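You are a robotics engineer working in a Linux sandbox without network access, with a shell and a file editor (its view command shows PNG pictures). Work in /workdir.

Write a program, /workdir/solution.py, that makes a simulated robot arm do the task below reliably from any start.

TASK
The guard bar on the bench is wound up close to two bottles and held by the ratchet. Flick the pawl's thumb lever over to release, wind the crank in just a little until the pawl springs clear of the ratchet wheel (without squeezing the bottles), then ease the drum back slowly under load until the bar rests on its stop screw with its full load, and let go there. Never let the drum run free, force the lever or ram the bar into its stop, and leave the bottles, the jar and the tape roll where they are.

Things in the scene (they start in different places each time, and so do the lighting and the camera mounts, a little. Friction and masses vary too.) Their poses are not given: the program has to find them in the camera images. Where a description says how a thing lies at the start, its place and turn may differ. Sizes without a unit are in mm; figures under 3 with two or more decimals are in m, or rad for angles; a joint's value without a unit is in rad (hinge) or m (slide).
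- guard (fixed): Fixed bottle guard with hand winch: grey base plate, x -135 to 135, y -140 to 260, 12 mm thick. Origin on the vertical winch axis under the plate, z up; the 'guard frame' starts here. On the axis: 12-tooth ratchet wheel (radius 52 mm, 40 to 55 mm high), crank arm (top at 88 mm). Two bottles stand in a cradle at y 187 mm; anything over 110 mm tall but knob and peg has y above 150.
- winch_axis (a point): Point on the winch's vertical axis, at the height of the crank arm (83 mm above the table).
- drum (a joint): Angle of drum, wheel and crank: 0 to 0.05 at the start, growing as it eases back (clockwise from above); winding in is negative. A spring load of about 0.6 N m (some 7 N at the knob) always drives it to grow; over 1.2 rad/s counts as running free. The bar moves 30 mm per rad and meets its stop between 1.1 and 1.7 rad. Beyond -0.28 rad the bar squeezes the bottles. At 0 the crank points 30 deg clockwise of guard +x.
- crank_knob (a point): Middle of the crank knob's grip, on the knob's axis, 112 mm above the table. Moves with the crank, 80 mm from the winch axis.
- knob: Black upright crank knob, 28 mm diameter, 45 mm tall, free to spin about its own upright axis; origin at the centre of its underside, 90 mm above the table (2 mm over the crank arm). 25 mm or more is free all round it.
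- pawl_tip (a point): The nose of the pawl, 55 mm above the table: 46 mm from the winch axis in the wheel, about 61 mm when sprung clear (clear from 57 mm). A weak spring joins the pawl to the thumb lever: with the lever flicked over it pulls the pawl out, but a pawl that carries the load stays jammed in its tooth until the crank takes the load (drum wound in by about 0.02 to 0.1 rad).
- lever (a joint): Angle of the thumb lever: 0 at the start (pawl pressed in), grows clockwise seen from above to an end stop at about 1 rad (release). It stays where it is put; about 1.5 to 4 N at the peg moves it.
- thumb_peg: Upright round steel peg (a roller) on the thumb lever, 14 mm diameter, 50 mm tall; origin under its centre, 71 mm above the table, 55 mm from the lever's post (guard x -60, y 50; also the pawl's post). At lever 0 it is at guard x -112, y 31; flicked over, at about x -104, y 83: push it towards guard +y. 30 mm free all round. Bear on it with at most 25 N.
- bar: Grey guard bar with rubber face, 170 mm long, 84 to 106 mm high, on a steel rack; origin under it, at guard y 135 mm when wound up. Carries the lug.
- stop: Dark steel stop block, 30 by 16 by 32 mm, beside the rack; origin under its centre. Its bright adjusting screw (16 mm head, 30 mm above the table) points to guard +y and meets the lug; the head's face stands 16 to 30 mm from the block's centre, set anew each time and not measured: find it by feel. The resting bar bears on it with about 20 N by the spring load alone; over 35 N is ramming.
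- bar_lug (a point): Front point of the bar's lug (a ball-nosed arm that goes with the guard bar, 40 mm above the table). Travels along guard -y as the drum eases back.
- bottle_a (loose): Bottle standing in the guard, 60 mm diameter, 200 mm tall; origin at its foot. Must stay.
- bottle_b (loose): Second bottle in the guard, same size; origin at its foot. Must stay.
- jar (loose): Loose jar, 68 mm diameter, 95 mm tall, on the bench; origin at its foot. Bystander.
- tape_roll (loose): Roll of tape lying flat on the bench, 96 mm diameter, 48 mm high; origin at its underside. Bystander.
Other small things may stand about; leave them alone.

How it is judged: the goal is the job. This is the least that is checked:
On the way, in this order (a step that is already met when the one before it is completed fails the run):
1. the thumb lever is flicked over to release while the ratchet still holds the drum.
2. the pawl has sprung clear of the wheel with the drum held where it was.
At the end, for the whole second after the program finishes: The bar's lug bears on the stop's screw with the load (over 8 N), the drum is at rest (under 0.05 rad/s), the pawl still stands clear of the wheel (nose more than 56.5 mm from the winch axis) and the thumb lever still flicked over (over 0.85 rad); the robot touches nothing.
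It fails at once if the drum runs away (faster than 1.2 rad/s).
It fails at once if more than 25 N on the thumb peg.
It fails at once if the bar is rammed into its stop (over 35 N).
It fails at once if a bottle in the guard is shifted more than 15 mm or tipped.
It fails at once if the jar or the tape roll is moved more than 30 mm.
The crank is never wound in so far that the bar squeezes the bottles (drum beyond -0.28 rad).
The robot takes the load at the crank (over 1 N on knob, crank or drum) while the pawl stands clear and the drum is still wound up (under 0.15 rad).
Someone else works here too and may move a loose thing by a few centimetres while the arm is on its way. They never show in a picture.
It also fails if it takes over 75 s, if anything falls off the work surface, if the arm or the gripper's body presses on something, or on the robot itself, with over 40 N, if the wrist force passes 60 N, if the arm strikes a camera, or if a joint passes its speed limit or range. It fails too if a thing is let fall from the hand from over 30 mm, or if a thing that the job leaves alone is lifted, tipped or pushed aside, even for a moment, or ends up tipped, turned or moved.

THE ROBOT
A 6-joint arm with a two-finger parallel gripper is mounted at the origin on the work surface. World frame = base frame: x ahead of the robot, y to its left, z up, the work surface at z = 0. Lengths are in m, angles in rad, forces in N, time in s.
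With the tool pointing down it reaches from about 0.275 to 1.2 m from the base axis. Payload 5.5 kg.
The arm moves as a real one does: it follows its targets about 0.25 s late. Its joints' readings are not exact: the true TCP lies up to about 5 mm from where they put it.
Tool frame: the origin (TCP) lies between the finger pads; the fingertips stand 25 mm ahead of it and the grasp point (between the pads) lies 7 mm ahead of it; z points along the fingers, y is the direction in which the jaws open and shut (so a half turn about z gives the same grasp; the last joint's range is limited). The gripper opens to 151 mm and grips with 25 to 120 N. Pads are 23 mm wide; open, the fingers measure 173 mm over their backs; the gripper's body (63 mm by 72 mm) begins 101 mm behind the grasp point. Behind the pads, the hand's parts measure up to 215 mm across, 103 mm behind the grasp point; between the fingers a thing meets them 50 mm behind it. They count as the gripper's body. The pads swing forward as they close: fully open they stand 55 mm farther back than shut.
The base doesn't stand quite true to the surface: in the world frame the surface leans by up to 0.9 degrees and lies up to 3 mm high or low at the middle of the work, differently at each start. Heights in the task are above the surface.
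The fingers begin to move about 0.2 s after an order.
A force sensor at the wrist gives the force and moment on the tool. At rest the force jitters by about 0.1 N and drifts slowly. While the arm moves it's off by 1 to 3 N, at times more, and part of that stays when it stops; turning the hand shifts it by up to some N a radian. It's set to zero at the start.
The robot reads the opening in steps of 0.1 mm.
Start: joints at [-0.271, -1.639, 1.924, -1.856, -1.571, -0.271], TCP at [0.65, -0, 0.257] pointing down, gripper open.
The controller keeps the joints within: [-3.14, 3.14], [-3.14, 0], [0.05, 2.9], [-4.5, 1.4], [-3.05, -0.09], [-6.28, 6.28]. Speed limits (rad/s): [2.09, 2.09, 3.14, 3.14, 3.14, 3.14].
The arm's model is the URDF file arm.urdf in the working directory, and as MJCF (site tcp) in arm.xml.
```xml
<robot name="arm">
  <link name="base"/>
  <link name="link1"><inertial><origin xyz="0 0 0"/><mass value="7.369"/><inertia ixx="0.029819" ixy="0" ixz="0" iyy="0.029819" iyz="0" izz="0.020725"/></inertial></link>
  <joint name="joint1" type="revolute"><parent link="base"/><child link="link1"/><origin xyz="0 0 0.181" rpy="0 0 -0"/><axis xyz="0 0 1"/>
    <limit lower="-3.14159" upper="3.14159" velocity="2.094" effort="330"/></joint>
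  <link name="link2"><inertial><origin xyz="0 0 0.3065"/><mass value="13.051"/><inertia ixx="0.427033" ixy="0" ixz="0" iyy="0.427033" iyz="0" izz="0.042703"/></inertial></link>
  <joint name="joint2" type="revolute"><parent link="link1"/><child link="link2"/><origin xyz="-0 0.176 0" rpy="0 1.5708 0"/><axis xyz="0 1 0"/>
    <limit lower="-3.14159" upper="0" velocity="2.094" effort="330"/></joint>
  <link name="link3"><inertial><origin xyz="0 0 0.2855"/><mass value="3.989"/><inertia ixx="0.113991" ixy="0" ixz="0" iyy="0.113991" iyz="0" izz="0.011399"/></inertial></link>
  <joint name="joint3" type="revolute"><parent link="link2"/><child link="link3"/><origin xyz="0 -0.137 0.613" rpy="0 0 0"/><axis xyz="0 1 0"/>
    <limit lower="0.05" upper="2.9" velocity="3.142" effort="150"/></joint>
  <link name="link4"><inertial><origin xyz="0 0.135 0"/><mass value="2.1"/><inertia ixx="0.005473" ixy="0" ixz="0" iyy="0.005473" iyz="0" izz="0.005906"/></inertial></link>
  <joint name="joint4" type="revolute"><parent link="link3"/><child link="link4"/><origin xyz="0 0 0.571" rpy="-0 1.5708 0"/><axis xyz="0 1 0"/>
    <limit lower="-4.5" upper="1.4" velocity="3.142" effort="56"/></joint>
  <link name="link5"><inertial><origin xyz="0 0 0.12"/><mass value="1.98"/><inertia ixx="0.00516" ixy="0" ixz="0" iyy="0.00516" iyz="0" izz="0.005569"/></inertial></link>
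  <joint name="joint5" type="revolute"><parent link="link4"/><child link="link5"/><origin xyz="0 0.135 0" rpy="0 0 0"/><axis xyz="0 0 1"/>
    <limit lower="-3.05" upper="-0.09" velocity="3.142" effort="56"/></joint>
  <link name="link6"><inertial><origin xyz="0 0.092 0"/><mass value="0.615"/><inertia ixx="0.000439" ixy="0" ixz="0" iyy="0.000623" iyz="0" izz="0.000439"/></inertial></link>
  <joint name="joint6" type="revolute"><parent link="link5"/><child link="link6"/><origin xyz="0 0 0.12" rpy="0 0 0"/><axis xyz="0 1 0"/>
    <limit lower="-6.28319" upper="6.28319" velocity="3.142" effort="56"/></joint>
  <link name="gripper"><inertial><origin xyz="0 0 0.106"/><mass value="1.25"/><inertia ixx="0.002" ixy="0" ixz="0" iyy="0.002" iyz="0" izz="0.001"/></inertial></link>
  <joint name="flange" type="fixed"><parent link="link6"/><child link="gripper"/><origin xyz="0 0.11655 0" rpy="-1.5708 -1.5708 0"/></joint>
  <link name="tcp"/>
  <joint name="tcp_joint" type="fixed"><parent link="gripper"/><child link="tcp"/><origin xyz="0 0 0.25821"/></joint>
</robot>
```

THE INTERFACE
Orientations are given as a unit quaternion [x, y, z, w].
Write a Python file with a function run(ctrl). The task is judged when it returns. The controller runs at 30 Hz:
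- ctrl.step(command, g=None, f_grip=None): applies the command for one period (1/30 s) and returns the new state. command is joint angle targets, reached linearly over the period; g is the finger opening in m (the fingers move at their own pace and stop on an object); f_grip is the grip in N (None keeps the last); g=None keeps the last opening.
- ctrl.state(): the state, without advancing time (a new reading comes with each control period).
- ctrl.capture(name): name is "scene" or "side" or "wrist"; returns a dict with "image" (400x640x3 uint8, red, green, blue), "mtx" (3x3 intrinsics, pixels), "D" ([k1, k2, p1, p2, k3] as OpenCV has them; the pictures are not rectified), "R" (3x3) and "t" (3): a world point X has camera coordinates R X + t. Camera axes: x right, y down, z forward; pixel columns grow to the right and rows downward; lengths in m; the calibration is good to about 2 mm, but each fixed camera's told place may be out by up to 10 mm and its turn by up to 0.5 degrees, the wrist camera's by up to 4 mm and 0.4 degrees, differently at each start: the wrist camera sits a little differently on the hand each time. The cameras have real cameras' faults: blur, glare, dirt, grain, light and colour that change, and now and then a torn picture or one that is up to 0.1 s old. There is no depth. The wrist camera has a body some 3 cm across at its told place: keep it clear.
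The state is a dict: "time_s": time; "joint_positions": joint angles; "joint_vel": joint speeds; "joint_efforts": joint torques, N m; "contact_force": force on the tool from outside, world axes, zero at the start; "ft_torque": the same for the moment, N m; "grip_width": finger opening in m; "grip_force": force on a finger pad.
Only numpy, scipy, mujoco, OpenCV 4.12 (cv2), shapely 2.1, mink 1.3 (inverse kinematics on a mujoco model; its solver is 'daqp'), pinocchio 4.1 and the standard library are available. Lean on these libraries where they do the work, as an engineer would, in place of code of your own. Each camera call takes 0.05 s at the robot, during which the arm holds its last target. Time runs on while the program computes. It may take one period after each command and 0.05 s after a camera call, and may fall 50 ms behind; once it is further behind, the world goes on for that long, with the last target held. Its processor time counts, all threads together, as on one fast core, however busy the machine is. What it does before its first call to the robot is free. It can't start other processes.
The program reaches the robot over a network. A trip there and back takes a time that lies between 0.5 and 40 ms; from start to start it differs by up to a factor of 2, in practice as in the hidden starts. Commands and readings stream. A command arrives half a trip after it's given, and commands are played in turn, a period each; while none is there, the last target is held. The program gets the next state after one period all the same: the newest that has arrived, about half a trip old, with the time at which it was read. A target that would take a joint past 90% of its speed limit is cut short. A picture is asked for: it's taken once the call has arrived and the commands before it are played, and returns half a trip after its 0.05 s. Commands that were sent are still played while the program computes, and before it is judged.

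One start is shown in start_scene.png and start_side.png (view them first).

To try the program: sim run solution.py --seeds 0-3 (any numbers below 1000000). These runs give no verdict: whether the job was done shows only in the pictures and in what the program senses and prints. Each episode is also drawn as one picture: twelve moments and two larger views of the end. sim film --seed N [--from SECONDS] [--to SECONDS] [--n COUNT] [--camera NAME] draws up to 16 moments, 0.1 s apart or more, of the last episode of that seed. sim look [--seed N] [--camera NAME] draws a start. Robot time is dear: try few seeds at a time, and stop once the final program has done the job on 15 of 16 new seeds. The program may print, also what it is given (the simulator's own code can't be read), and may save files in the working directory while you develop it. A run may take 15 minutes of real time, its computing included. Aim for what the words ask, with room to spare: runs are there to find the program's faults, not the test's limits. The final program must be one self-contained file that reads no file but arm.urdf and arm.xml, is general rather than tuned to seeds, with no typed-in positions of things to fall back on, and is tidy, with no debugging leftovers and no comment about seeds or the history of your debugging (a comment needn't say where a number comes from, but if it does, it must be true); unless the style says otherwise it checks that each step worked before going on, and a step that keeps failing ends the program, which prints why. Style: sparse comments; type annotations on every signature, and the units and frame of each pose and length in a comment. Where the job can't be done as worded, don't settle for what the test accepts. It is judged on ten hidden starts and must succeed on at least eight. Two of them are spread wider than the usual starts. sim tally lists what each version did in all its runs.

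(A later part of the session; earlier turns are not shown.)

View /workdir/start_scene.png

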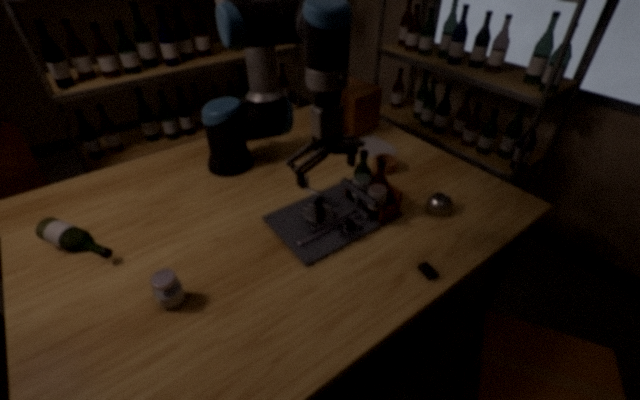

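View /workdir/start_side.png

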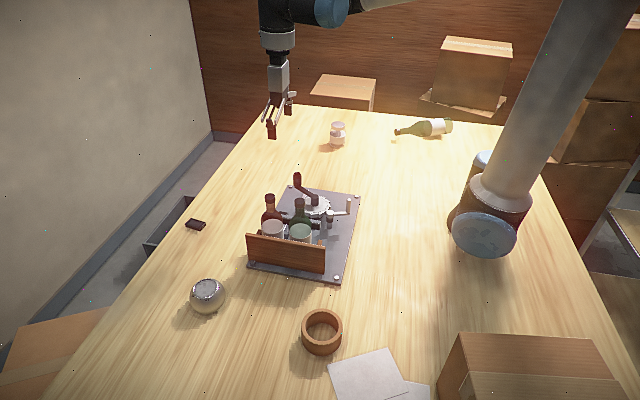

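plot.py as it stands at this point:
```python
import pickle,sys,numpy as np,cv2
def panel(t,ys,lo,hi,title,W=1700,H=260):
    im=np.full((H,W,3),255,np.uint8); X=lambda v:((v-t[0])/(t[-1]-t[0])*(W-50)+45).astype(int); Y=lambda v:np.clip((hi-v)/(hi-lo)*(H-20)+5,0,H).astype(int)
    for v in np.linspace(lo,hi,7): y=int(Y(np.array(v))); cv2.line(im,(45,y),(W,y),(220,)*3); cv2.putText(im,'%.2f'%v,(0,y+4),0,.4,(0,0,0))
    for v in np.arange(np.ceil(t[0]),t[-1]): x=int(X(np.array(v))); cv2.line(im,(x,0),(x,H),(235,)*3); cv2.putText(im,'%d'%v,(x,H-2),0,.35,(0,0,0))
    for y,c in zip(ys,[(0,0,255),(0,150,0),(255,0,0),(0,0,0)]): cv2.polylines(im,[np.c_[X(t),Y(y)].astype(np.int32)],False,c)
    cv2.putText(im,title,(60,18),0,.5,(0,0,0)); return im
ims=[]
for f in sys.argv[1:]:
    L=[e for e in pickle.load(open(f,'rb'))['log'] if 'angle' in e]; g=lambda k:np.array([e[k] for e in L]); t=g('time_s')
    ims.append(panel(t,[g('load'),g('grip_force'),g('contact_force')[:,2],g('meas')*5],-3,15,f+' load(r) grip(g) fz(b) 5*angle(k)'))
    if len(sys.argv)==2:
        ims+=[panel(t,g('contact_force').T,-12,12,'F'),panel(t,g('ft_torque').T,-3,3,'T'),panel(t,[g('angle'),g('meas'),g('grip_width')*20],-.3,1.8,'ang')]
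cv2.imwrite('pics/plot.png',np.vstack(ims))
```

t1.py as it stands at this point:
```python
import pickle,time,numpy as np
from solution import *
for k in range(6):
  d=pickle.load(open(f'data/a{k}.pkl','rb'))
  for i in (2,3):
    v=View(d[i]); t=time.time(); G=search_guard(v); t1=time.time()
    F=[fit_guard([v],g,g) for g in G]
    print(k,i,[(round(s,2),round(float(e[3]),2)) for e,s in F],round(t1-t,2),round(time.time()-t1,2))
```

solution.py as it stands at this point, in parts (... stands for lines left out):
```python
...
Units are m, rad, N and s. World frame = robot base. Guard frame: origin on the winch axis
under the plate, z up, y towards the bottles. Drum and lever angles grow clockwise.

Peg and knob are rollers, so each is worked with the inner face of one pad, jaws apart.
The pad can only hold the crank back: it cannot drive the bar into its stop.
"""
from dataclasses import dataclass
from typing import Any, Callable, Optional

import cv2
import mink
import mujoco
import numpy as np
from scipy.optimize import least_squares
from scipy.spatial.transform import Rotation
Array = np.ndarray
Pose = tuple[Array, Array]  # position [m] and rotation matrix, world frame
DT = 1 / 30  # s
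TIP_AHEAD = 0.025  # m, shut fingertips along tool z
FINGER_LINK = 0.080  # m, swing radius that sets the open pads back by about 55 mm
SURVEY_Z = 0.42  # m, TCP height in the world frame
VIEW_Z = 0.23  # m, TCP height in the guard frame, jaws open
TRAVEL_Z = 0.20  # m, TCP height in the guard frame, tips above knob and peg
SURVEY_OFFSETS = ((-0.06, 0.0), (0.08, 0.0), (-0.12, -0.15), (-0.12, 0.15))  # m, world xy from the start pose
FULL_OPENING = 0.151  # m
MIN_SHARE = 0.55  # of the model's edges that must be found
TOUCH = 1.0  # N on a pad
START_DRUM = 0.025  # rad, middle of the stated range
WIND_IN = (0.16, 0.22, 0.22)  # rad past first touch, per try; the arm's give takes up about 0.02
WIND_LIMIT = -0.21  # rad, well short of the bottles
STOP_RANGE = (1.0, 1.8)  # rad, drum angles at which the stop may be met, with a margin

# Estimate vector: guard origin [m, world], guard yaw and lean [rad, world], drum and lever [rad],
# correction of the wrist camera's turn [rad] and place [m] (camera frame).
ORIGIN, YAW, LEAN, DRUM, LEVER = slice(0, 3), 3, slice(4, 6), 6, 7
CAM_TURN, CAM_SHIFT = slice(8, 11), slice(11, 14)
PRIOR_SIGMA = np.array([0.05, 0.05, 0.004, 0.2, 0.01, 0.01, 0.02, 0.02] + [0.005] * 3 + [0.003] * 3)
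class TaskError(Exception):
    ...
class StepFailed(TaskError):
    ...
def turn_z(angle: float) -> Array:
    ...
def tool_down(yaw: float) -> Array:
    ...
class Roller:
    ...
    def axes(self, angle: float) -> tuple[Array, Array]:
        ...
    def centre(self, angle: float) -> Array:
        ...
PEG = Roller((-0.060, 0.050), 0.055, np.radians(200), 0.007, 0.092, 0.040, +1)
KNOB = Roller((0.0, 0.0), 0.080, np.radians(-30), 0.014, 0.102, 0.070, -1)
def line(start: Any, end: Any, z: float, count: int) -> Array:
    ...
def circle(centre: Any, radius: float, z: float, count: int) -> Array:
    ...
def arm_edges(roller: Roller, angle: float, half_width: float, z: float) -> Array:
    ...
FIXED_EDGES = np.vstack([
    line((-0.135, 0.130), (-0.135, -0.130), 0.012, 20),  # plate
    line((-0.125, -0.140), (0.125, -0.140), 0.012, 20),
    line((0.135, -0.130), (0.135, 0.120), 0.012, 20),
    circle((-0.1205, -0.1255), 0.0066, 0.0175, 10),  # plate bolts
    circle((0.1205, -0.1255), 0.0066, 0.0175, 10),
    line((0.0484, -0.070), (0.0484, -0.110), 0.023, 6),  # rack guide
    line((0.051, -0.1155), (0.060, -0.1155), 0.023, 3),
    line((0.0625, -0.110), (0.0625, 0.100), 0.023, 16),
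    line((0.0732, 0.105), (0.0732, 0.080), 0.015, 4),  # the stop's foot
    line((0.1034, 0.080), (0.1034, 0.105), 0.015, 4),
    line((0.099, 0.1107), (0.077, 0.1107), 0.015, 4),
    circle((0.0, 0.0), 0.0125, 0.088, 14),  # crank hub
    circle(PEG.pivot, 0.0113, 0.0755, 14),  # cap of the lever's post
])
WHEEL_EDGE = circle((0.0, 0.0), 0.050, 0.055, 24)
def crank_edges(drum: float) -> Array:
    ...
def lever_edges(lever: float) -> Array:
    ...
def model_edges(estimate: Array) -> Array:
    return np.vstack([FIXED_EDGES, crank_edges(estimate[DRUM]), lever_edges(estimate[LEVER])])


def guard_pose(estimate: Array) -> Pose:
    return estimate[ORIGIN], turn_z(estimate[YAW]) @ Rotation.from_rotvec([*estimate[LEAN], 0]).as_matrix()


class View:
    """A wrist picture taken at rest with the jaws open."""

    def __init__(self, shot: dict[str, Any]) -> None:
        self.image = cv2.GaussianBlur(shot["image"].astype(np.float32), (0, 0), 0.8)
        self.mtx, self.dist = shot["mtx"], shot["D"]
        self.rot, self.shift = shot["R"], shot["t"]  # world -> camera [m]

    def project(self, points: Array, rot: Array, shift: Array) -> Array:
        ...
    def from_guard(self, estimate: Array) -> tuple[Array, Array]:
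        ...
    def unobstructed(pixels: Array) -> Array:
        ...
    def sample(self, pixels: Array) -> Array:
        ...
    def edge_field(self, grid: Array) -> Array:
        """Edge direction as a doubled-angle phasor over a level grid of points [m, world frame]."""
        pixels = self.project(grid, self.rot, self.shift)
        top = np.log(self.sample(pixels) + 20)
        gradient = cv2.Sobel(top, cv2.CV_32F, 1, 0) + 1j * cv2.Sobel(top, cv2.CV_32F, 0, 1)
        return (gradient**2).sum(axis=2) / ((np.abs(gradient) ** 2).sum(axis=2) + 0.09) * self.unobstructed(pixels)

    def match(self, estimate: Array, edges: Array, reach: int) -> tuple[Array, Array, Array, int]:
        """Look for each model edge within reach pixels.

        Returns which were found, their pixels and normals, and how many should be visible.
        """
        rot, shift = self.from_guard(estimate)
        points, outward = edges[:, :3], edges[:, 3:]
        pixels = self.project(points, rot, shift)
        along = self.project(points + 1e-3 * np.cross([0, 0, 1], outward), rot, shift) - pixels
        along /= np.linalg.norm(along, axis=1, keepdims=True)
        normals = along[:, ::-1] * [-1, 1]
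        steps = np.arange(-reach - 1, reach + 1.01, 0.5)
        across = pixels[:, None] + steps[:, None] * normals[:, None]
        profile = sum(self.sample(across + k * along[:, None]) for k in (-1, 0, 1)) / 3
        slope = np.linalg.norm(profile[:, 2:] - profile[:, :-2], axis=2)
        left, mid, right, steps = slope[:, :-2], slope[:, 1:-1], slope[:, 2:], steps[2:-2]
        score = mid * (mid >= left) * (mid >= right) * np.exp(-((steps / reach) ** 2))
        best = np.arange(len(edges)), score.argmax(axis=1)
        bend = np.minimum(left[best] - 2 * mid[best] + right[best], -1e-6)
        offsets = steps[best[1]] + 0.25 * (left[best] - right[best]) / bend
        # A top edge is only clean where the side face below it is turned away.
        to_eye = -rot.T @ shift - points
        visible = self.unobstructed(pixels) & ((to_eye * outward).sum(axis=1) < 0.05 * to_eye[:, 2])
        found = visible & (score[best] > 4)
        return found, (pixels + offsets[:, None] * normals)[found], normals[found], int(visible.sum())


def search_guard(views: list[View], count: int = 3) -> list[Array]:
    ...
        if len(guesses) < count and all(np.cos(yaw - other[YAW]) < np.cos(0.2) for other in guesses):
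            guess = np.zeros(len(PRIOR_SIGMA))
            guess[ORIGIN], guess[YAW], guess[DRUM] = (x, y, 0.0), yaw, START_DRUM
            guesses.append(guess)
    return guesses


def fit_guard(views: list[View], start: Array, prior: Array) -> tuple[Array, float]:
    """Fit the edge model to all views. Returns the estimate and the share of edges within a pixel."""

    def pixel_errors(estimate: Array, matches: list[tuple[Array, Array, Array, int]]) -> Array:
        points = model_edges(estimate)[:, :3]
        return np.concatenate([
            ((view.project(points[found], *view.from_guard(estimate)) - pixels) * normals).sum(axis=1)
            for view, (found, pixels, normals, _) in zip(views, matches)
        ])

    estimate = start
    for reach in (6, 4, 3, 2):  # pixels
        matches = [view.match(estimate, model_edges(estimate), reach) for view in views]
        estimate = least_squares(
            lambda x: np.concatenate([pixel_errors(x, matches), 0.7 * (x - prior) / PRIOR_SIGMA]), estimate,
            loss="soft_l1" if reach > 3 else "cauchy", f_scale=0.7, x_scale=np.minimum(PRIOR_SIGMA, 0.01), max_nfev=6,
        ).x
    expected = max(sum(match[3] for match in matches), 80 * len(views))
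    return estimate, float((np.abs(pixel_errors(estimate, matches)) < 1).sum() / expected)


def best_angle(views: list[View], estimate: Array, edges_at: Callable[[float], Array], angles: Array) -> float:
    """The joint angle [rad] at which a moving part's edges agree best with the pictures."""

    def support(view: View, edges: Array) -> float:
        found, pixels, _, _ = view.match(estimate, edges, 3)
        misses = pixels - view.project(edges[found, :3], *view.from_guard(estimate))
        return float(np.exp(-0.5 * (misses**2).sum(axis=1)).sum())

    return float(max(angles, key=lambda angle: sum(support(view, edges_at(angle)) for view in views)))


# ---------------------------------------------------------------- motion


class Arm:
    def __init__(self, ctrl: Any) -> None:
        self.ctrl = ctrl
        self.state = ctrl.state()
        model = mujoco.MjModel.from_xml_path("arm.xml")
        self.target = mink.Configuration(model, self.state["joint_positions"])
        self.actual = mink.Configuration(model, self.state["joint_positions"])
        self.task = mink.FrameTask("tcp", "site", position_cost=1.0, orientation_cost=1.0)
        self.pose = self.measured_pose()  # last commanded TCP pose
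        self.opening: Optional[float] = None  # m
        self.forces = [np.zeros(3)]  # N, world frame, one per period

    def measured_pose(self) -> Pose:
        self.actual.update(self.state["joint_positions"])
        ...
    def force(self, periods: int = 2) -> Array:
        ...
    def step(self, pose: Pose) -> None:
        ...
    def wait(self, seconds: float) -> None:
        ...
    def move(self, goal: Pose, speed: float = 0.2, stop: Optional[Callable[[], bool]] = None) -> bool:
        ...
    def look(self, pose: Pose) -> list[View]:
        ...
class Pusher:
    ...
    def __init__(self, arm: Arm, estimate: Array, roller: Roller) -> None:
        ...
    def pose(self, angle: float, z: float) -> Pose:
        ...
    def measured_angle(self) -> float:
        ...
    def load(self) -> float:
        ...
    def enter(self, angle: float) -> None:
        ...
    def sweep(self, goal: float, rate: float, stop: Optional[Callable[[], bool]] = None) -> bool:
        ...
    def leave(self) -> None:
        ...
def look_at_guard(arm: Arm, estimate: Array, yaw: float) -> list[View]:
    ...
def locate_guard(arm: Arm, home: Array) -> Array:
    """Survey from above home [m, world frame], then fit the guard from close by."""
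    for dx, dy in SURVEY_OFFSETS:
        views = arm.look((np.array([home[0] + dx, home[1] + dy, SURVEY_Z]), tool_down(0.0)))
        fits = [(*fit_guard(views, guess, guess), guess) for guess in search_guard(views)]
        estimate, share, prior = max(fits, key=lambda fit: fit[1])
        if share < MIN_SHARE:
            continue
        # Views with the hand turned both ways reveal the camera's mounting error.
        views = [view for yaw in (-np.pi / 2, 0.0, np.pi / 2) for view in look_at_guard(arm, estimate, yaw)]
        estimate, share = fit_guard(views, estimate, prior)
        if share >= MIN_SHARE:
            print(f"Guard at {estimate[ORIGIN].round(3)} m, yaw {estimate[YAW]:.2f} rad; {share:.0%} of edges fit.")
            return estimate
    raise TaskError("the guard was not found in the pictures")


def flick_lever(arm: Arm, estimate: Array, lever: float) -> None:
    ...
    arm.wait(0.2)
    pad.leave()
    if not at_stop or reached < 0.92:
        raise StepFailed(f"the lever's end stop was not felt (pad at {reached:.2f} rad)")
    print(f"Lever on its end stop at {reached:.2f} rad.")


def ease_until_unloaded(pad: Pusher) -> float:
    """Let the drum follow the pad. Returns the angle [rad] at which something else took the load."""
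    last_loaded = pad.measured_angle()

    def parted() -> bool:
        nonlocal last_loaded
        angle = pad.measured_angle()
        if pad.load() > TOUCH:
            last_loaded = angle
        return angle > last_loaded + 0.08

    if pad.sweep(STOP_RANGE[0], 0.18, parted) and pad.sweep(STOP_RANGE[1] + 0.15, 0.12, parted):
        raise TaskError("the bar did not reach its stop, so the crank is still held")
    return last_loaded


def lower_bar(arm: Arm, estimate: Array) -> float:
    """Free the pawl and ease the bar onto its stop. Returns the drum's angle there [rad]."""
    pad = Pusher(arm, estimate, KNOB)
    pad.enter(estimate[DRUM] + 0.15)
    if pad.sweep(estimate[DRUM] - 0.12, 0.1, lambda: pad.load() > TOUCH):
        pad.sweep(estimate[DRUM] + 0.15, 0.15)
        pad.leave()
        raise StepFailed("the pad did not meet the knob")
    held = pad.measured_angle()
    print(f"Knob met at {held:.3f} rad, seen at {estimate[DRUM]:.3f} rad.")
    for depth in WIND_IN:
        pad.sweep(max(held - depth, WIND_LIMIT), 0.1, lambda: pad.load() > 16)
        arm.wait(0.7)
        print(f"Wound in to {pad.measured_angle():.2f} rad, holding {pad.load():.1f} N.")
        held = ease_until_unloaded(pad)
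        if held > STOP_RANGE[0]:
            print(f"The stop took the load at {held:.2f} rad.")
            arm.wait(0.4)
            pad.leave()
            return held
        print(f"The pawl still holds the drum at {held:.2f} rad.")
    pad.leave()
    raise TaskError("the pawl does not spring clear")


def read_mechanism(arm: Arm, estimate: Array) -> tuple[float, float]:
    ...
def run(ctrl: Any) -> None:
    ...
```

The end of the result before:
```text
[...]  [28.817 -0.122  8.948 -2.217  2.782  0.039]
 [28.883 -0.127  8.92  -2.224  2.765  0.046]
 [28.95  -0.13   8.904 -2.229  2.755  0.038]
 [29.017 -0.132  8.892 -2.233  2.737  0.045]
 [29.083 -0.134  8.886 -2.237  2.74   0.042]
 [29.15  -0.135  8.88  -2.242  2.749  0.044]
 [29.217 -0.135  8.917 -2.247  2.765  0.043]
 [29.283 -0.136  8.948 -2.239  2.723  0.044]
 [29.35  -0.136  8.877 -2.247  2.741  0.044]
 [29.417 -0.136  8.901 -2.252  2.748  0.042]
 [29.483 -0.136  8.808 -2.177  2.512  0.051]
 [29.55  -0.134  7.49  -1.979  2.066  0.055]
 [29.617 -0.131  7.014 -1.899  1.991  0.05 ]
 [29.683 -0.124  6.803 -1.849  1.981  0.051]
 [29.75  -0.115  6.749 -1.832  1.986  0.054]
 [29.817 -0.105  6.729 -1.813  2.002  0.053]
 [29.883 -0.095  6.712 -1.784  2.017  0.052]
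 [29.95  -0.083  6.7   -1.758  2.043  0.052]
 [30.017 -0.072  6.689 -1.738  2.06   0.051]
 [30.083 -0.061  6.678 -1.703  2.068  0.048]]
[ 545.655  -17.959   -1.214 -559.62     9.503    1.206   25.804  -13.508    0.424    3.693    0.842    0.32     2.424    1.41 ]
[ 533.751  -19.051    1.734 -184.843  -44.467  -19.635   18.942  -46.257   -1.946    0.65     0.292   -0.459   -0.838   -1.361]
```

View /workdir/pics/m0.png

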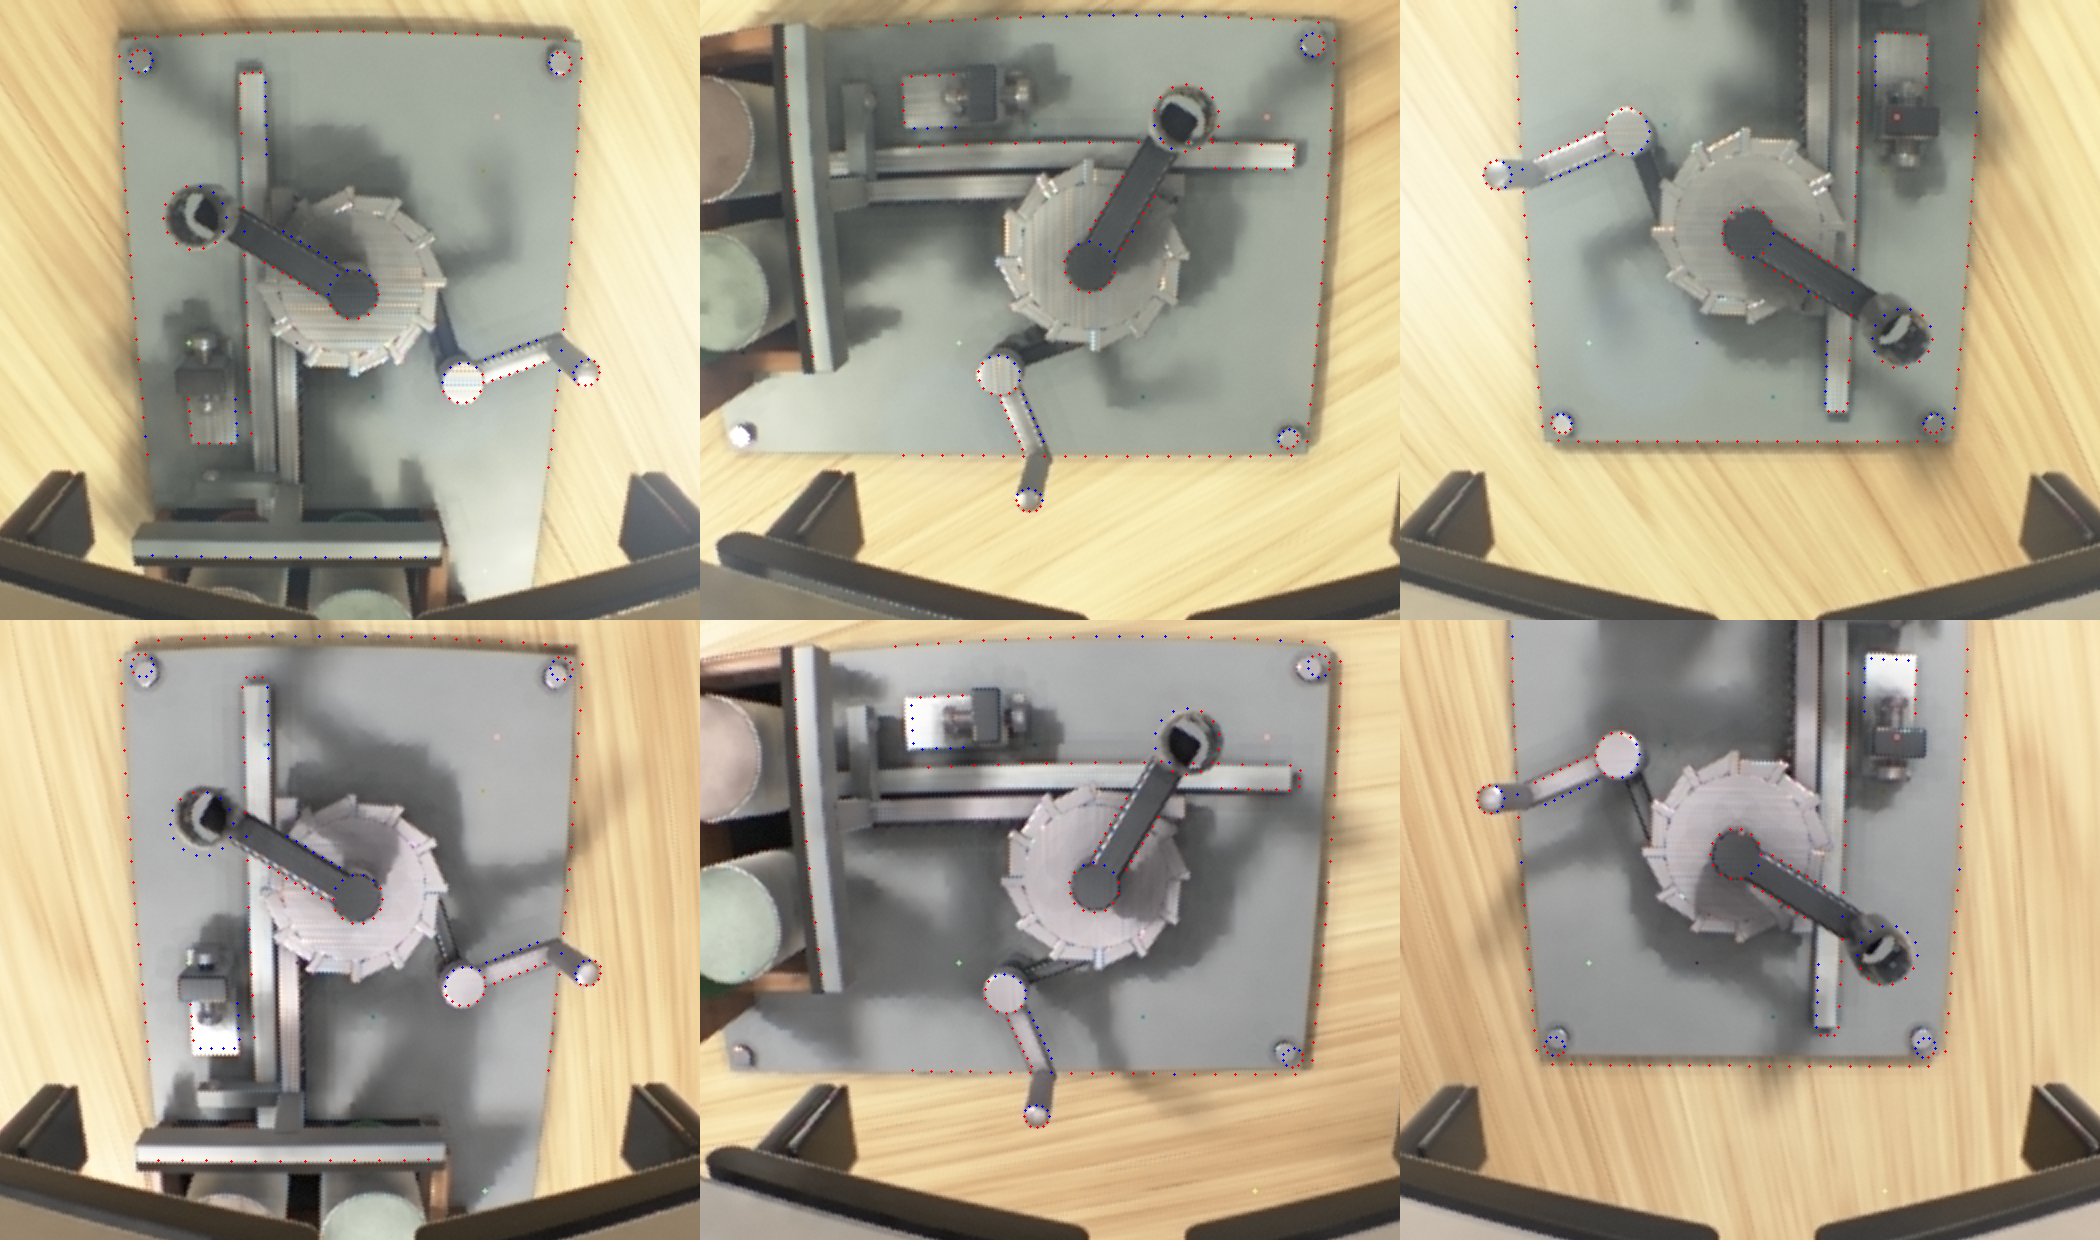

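```bash
cd /workdir; python - <<'E'
s=open('solution.py').read()
s=s.replace("from typing import Any, Callable, Optional","from typing import Any, Callable, NamedTuple, Optional")
s=s.replace('''class View:
''','''class Match(NamedTuple):
    """Model edges looked for in one picture."""

    found: Array  # mask over the model's edges
    pixels: Array
    normals: Array
    contrast: Array  # grey levels per pixel
    expected: int  # how many should be visible


class View:
''')
s=s.replace('''reach: int) -> tuple[Array, Array, Array, int]:
        """Look for each model edge within reach pixels.

        Returns which were found, their pixels and normals, and how many should be visible.
        """''','''reach: int) -> Match:
        """Look for each model edge [m, guard frame] within reach pixels."""''')
s=s.replace('''        return found, (pixels + offsets[:, None] * normals)[found], normals[found], int(visible.sum())''','''        pixels = pixels + offsets[:, None] * normals
        return Match(found, pixels[found], normals[found], mid[best][found], int(visible.sum()))''')
a=s.index('def fit_guard'); b=s.index('# ---------------------------------------------------------------- motion')
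s=s[:a]+'''def fit_guard(views: list[View], start: Array, prior: Array) -> tuple[Array, float]:
    """Fit the edge model to all views. Returns the estimate and the share of edges within a pixel."""

    def pixel_errors(estimate: Array, matches: list[Match]) -> Array:
        points = model_edges(estimate)[:, :3]
        return np.concatenate([
            ((view.project(points[match.found], *view.from_guard(estimate)) - match.pixels) * match.normals).sum(axis=1)
            for view, match in zip(views, matches)
        ])

    def residuals(estimate: Array, matches: list[Match], weights: Array) -> Array:
        return np.concatenate([weights * pixel_errors(estimate, matches), 1.5 * (estimate - prior) / PRIOR_SIGMA])

    estimate = start
    for reach in (8, 6, 4, 4, 3, 2, 2):  # pixels
        matches = [view.match(estimate, model_edges(estimate), reach) for view in views]
        weights = 1 / np.hypot(1, 3 * pixel_errors(estimate, matches) / reach)  # outliers count less; the prior stays firm
        estimate = least_squares(residuals, estimate, x_scale=PRIOR_SIGMA, max_nfev=2, args=(matches, weights)).x
    expected = max(sum(match.expected for match in matches), 80 * len(views))
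    return estimate, float((np.abs(pixel_errors(estimate, matches)) < 1).sum() / expected)


def refine_guard(views: list[View], start: Array, prior: Array) -> tuple[Array, float]:
    """The best fit from several starts, since the plate's shadow can pass for its edge."""
    starts = [start]
    for shift in ((0.003, 0, 0), (-0.003, 0, 0), (0, 0.003, 0), (0, -0.003, 0)):  # m, world frame
        starts.append(prior.copy())
        starts[-1][:2], starts[-1][YAW] = start[:2], start[YAW]
        starts[-1][ORIGIN] += shift
    return max((fit_guard(views, guess, prior) for guess in starts), key=lambda fit: fit[1])


def best_angle(views: list[View], estimate: Array, edges_at: Callable[[float], Array], angles: Array) -> float:
    """The joint angle [rad] at which a moving part's edges agree best with the pictures."""

    def support(view: View, edges: Array) -> float:
        match = view.match(estimate, edges, 3)
        misses = match.pixels - view.project(edges[match.found, :3], *view.from_guard(estimate))
        return float(np.sqrt(match.contrast) @ np.exp(-0.5 * (misses**2).sum(axis=1))) / max(match.expected, 10)

    return float(max(angles, key=lambda angle: sum(support(view, edges_at(angle)) for view in views)))


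'''+s[b:]
s=s.replace("estimate, share = fit_guard(views, estimate, prior)","estimate, share = refine_guard(views, estimate, prior)")
s=s.replace("WIND_IN = (0.16, 0.22, 0.22)  # rad past first touch, per try; the arm's give takes up about 0.02","WIND_IN = ((0.04, 0.12), (0.11, 0.17), (0.17, 0.22))  # rad past first touch: least and most, per try")
a=s.index("    for depth in WIND_IN"); b=s.index("        held = ease_until")
s=s[:a]+'''    for least, most in WIND_IN:
        wind_in(pad, max(held - least, WIND_LIMIT), max(held - most, WIND_LIMIT))
'''+s[b:]
s=s.replace('''def ease_until_unloaded''','''def wind_in(pad: Pusher, first: float, last: float) -> None:
    """Take the load by drum angle first, then wind towards last [rad] until the pawl is felt to let go."""
    if pad.sweep(first, 0.1, lambda: pad.load() > 14):
        pad.arm.wait(0.4)
        limit = pad.load() + 0.55  # N; the load rises by about 0.8 N as the pawl leaves its tooth
        pad.sweep(last, 0.07, lambda: pad.load() > limit)
    pad.arm.wait(0.8)
    print(f"Wound in to {pad.measured_angle():.3f} rad, holding {pad.load():.1f} N.")


def ease_until_unloaded''')
open('solution.py','w').write(s)
E
cat > t3.py <<'E'
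import pickle,glob,time,sys
from solution import *
np.set_printoptions(precision=1,suppress=True,linewidth=160)
for f in sorted(glob.glob('data/r*.pkl')):
    d=pickle.load(open(f,'rb')); V=[View(s) for s in d['shots']]; t=time.process_time()
    fits=[(*fit_guard(V[:2],g,g),g) for g in search_guard(V[:2])]; e,s,p=max(fits,key=lambda f:f[1]); t1=time.process_time()
    e1,s1=fit_guard(V[2:8],e,p); t2=time.process_time()
    e,s=refine_guard(V[2:8],e,p)
    print(f,[round(f[1],2) for f in fits],round(s1,2),round(s,2),e*1000,round(t1-t,1),round(time.process_time()-t2,1))
    print('   ',[(round(best_angle(v,e,crank_edges,np.arange(-.1,1.9,.02)),2),round(best_angle(v,e,lever_edges,np.arange(-.1,1.2,.02)),2)) for v in (V[2:4],V[8:])])
for k in range(6):
  d=pickle.load(open(f'data/a{k}.pkl','rb'))
  for i in (2,3):
    v=[View(d[i])]; print(k,i,[(round(s,2),round(float(e[3]),2)) for e,s in [fit_guard(v,g,g) for g in search_guard(v)]])
E
OMP_NUM_THREADS=1 python t3.py
```

```text
data/r18140.pkl [0.76, 0.31, 0.42] 0.65 0.84 [ 534.8  -15.4   -1.2 -183.8    1.   -23.    16.9  -22.5   -2.6   -1.1   -0.3    0.1   -1.2    0.3] 0.9 0.7
    [(0.02, -0.02), (1.32, 1.0)]
data/r46359.pkl [0.87, 0.39, 0.27] 0.79 0.79 [555.6 -84.    1.4 -77.1   1.7  -6.2  24.9  -0.1  -1.1  -4.2  -1.6   1.7   1.6  -0.3] 0.9 0.7
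    [(0.04, 0.0), (1.48, 0.98)]
data/r62272.pkl [0.76, 0.46, 0.34] 0.9 0.91 [566.1 -10.7  -0.3  -2.   -5.2   9.6  19.3 -13.7  -2.2  -3.1  -0.9  -1.6   0.8   0.5] 0.8 0.7
    [(0.02, -0.02), (1.54, 1.02)]
data/r81226.pkl [0.89, 0.39, 0.36] 0.9 0.91 [ 540.   -29.8   -0.4 -198.8  -13.6    5.1   16.8    8.1   -1.4   -1.6   -0.5    0.4   -1.    -0.1] 0.8 0.8
    [(0.02, 0.02), (1.54, 1.02)]
data/r98062.pkl [0.69, 0.43, 0.36] 0.56 0.86 [ 545.7  -18.    -1.2 -559.     8.1   -0.3   27.   -12.7   -0.1    3.1    1.     0.6    2.2    1.4] 0.9 0.7
    [(0.04, 0.0), (1.44, 0.98)]
0 2 [(0.82, -0.56), (0.35, -0.38), (0.38, -2.2)]
0 3 [(0.79, -0.56), (0.32, -2.11), (0.31, -0.39)]
1 2 [(0.71, -0.18), (0.35, -0.02), (0.31, 1.39)]
1 3 [(0.64, -0.18), (0.35, 2.99), (0.41, -1.77)]
2 2 [(0.72, -0.07), (0.37, -0.26), (0.34, 0.14)]
2 3 [(0.86, -0.08), (0.18, -1.75), (0.34, 1.48)]
3 2 [(0.69, 0.0), (0.3, 0.19), (0.37, -1.58)]
3 3 [(0.94, -0.0), (0.44, -1.57), (0.33, -3.14)]
4 2 [(0.78, 0.31), (0.39, 0.56), (0.41, 0.14)]
4 3 [(0.82, 0.31), (0.25, 0.14), (0.32, 0.51)]
5 2 [(0.85, -0.2), (0.32, -0.36), (0.3, 1.36)]
5 3 [(0.91, -0.2), (0.35, -0.0), (0.31, -1.78)]
```

```bash
cd /workdir; cat > t4.py <<'E'
import pickle,glob,time,sys
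from solution import *
np.set_printoptions(precision=2,suppress=True,linewidth=180)
def feat(im,k):
    im=cv2.GaussianBlur(im.astype(np.float32),(0,0),.8)
    if k==0: return im
    ch=cv2.GaussianBlur((im[...,0]-im[...,2])/(im.sum(2)+30),(0,0),.7)
    return np.dstack([im,k*ch])
for f in sorted(glob.glob('data/r*.pkl')):
    d=pickle.load(open(f,'rb')); V=[View(s) for s in d['shots']]
    fits=[(*fit_guard(V[:2],g,g),g) for g in search_guard(V[:2])]; e,s,p=max(fits,key=lambda f:f[1]); print(f)
    for k in (0,700,1500):
        for v,sh in zip(V,d['shots']): v.image=feat(sh['image'],k)
        rng=np.random.default_rng(0); out=[]
        for i in range(12):
            g=p.copy(); g[:2]=e[:2]+rng.normal(0,.003,2); g[YAW]=e[YAW]+rng.normal(0,.01)
            out.append(fit_guard(V[2:8],g,p))
        b=max(out,key=lambda f:f[1]); print(' ',k,np.sort([o[1] for o in out]),b[0][:8]*1000)
E
OMP_NUM_THREADS=1 python t4.py
```

```text
data/r18140.pkl
  0 [0.52 0.63 0.64 0.65 0.65 0.66 0.83 0.84 0.84 0.84 0.84 0.84] [ 534.84  -15.42   -1.2  -184.29    1.54  -22.27   14.53  -30.61]
  700 [0.54 0.69 0.7  0.89 0.89 0.89 0.89 0.89 0.9  0.9  0.9  0.9 ] [ 534.63  -15.48   -1.25 -184.43   -0.22  -20.13   15.43  -32.68]
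  1500 [0.92 0.93 0.93 0.93 0.93 0.93 0.93 0.93 0.94 0.94 0.94 0.94] [ 534.57  -15.56   -1.25 -184.67   -1.57  -19.01   15.48  -38.62]
data/r46359.pkl
  0 [0.79 0.79 0.79 0.79 0.79 0.79 0.79 0.79 0.79 0.79 0.79 0.79] [555.64 -83.99   1.42 -77.09   1.81  -6.08  25.14  -0.25]
  700 [0.82 0.83 0.83 0.83 0.83 0.83 0.83 0.83 0.83 0.83 0.83 0.83] [555.67 -84.04   1.32 -77.03   2.25  -6.6   21.68   2.43]
  1500 [0.85 0.85 0.85 0.85 0.85 0.85 0.85 0.85 0.85 0.85 0.85 0.86] [555.7  -84.02   1.32 -77.19   2.96  -6.02  22.     0.37]
data/r62272.pkl
  0 [0.57 0.7  0.9  0.9  0.9  0.9  0.9  0.9  0.9  0.9  0.9  0.9 ] [566.12 -10.72  -0.33  -2.04  -5.42   9.41  19.39 -14.12]
  700 [0.89 0.91 0.91 0.91 0.91 0.91 0.92 0.92 0.92 0.92 0.92 0.92] [566.19 -10.79  -0.26  -1.76  -6.33   8.65  19.99 -13.69]
  1500 [0.94 0.95 0.95 0.95 0.95 0.95 0.95 0.95 0.95 0.95 0.95 0.95] [566.28 -10.93  -0.21  -1.78  -8.18   7.49  20.1  -12.98]
data/r81226.pkl
  0 [0.89 0.9  0.9  0.9  0.9  0.9  0.9  0.9  0.9  0.91 0.91 0.91] [ 540.08  -29.76   -0.49 -198.6   -12.73    4.04   16.43    9.93]
  700 [0.93 0.93 0.93 0.93 0.93 0.93 0.93 0.93 0.93 0.93 0.93 0.94] [ 540.02  -29.77   -0.37 -198.59  -12.93    4.82   16.88    8.93]
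  1500 [0.95 0.95 0.95 0.95 0.95 0.95 0.95 0.95 0.95 0.95 0.95 0.95] [ 540.17  -29.58   -0.51 -198.39  -10.57    3.88   16.82    9.03]
data/r98062.pkl
  0 [0.5  0.52 0.53 0.53 0.55 0.55 0.56 0.58 0.85 0.85 0.86 0.86] [ 545.67  -18.     -1.19 -559.01    8.27    0.03   25.42  -12.1 ]
  700 [0.51 0.55 0.55 0.55 0.56 0.57 0.58 0.87 0.89 0.89 0.89 0.89] [ 545.67  -18.05   -1.18 -558.98    7.87   -0.47   24.71  -11.72]
  1500 [0.56 0.57 0.75 0.77 0.81 0.91 0.91 0.91 0.92 0.92 0.92 0.92] [ 545.71  -18.26   -1.31 -558.9     5.98   -3.47   26.77  -14.25]
```

```bash
cd /workdir; python - <<'E'
s=open('solution.py').read()
s=s.replace('''        self.image = cv2.GaussianBlur(shot["image"].astype(np.float32), (0, 0), 0.8)
''','''        rgb = cv2.GaussianBlur(shot["image"].astype(np.float32), (0, 0), 0.8)
        # Warmth tells the grey plate from the bench, whether in shadow or not.
        warmth = cv2.GaussianBlur((rgb[..., 0] - rgb[..., 2]) / (rgb.sum(axis=2) + 30), (0, 0), 0.7)
        self.image = np.dstack([rgb, 1500 * warmth])
''')
s=s.replace("np.log(self.sample(pixels) + 20)","np.log(self.sample(pixels)[..., :3] + 20)")
s=s.replace("contrast: Array  # grey levels per pixel","contrast: Array")
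open('solution.py','w').write(s)
E
OMP_NUM_THREADS=1 python t3.py
cat solution.py devtail.py > dev.py; sim run dev.py --seeds 2,5,6,7 || sim run dev.py --seeds 5-8; python plot.py $(ls -t data/r*.pkl|head -4)
cat solution.py - > faults.py <<'E'

WIND_IN=((0.025,0.03),)+WIND_IN[1:]
_flick=flick_lever; _n=[0]
def flick_lever(arm,estimate,lever):
    _n[0]+=1; print('lever start',lever)
    if _n[0]==1:
        pad=Pusher(arm,estimate,PEG); pad.enter(-.22); pad.sweep(.45,.3); pad.sweep(.3,.8); arm.wait(.2); pad.leave(); raise StepFailed('injected')
    _flick(arm,estimate,lever)
E
sim run faults.py --seeds 8
```

View /workdir/pics/plot.png

```text
data/r18140.pkl [0.94, 0.45, 0.48] 0.93 0.94 [ 534.6  -15.5   -1.2 -184.6   -1.4  -19.7   17.   -36.7   -1.8   -2.2   -0.7    0.5   -0.9    0.4] 0.9 0.7
    [(0.0, -0.04), (1.32, 1.0)]
data/r46359.pkl [0.94, 0.4, 0.37] 0.85 0.85 [555.7 -84.    1.3 -77.2   3.4  -5.7  19.9   1.7  -1.   -4.1  -1.6   1.7   1.7  -0.2] 0.9 0.7
    [(0.04, 0.0), (1.48, 0.98)]
data/r62272.pkl [0.99, 0.45, 0.36] 0.95 0.95 [566.3 -10.9  -0.2  -1.8  -8.2   7.5  20.2 -13.1  -2.2  -3.   -0.8  -1.6   0.8   0.4] 0.9 0.7
    [(0.02, -0.02), (1.54, 1.02)]
data/r81226.pkl [0.98, 0.35, 0.45] 0.95 0.95 [ 540.2  -29.6   -0.5 -198.4  -10.6    3.9   17.     9.1   -2.2   -2.1   -0.7    0.6   -1.2   -0.1] 0.8 0.7
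    [(0.02, 0.02), (1.56, 1.02)]
data/r98062.pkl [0.93, 0.49, 0.36] 0.92 0.92 [ 545.7  -18.3   -1.3 -558.9    5.8   -3.5   25.4  -13.2   -0.3    3.1    1.     0.5    2.1    1.5] 0.9 0.7
    [(0.04, 0.0), (1.44, 0.98)]
0 2 [(0.85, -0.56), (0.4, -0.39), (0.39, -2.19)]
0 3 [(0.89, -0.56), (0.28, -2.11), (0.36, -0.39)]
1 2 [(0.84, -0.18), (0.38, -0.02), (0.29, 1.38)]
1 3 [(0.91, -0.18), (0.48, 2.96), (0.45, -1.76)]
2 2 [(0.71, -0.07), (0.37, -0.25), (0.39, 0.14)]
2 3 [(0.91, -0.08), (0.24, -1.71), (0.41, 1.49)]
3 2 [(0.86, -0.0), (0.38, 0.19), (0.45, -1.57)]
3 3 [(0.97, -0.0), (0.41, -1.57), (0.37, -3.13)]
4 2 [(0.88, 0.31), (0.35, 0.56), (0.4, 0.14)]
4 3 [(0.94, 0.31), (0.3, 0.13), (0.31, 0.5)]
5 2 [(0.85, -0.2), (0.34, -0.36), (0.35, 1.37)]
5 3 [(0.98, -0.2), (0.31, -0.0), (0.39, -1.77)]
seed 2: ran (44.51 s, 1.74 s of it while the program computed)
  peaks (forces smoothed over 0.04 s; joint_speed as a share of its limit): {'wrist_N': 10.56, 'joint_speed': 0.61}
  printed:
    Guard at [ 0.546 -0.018 -0.001] m, yaw -0.56 rad; 92% of edges fit.
    Lever on its end stop at 1.04 rad.
    Knob met at 0.018 rad, seen at 0.025 rad.
    Wound in to -0.058 rad, holding 8.3 N.
    The stop took the load at 1.46 rad.
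    Done. The camera sees the drum at 1.44 rad and the lever at 0.98 rad.
    data/r98062.pkl
seed 5: ran (42.98 s, 1.82 s of it while the program computed)
  peaks (forces smoothed over 0.04 s; joint_speed as a share of its limit): {'wrist_N': 9.37, 'joint_speed': 0.58}
  printed:
    Guard at [ 0.557  0.118 -0.002] m, yaw 0.31 rad; 94% of edges fit.
    Lever on its end stop at 1.04 rad.
    Knob met at 0.012 rad, seen at 0.023 rad.
    Wound in to -0.065 rad, holding 8.3 N.
    The stop took the load at 1.32 rad.
    Done. The camera sees the drum at 1.32 rad and the lever at 1.00 rad.
    data/r18506.pkl
seed 6: ran (42.64 s, 1.76 s of it while the program computed)
  peaks (forces smoothed over 0.04 s; joint_speed as a share of its limit): {'wrist_N': 9.74, 'joint_speed': 0.56}
  printed:
    Guard at [ 0.587 -0.001  0.003] m, yaw 0.04 rad; 96% of edges fit.
    Lever on its end stop at 1.06 rad.
    Knob met at 0.015 rad, seen at 0.021 rad.
    Wound in to -0.061 rad, holding 8.3 N.
    The stop took the load at 1.25 rad.
    Done. The camera sees the drum at 1.24 rad and the lever at 0.94 rad.
    data/r44575.pkl
seed 7: ran (43.91 s, 1.82 s of it while the program computed)
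  peaks (forces smoothed over 0.04 s; joint_speed as a share of its limit): {'wrist_N': 11.02, 'joint_speed': 0.6}
  printed:
    Guard at [0.576 0.04  0.001] m, yaw -0.42 rad; 94% of edges fit.
    Lever on its end stop at 1.06 rad.
    Knob met at 0.026 rad, seen at 0.022 rad.
    Wound in to -0.050 rad, holding 8.3 N.
    The stop took the load at 1.36 rad.
    Done. The camera sees the drum at 1.36 rad and the lever at 1.00 rad.
    data/r28417.pkl
seed 2 drawn, picture: /workdir/pics/film_16_2.png
seed 5 drawn, picture: /workdir/pics/film_16_5.png
seed 6 drawn, picture: /workdir/pics/film_16_6.png
seed 7 drawn, picture: /workdir/pics/film_16_7.png
4 run
seed 8: ran (68.92 s, 3.42 s of it while the program computed)
  peaks (forces smoothed over 0.04 s; joint_speed as a share of its limit): {'wrist_N': 8.54, 'joint_speed': 0.57}
  printed:
    Guard at [0.547 0.028 0.   ] m, yaw 0.29 rad; 94% of edges fit.
    lever start 0.0
    Trying again: injected.
    Guard at [0.547 0.028 0.   ] m, yaw 0.29 rad; 88% of edges fit.
    lever start 0.3800000000000001
    Lever on its end stop at 1.04 rad.
    Knob met at 0.010 rad, seen at 0.022 rad.
    Wound in to -0.012 rad, holding 7.2 N.
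    The pawl still holds the drum at 0.01 rad.
    Wound in to -0.156 rad, holding 8.4 N.
    The stop took the load at 1.36 rad.
    Done. The camera sees the drum at 1.34 rad and the lever at 0.98 rad.
seed 8 drawn, picture: /workdir/pics/film_17_8.png
1 run
```

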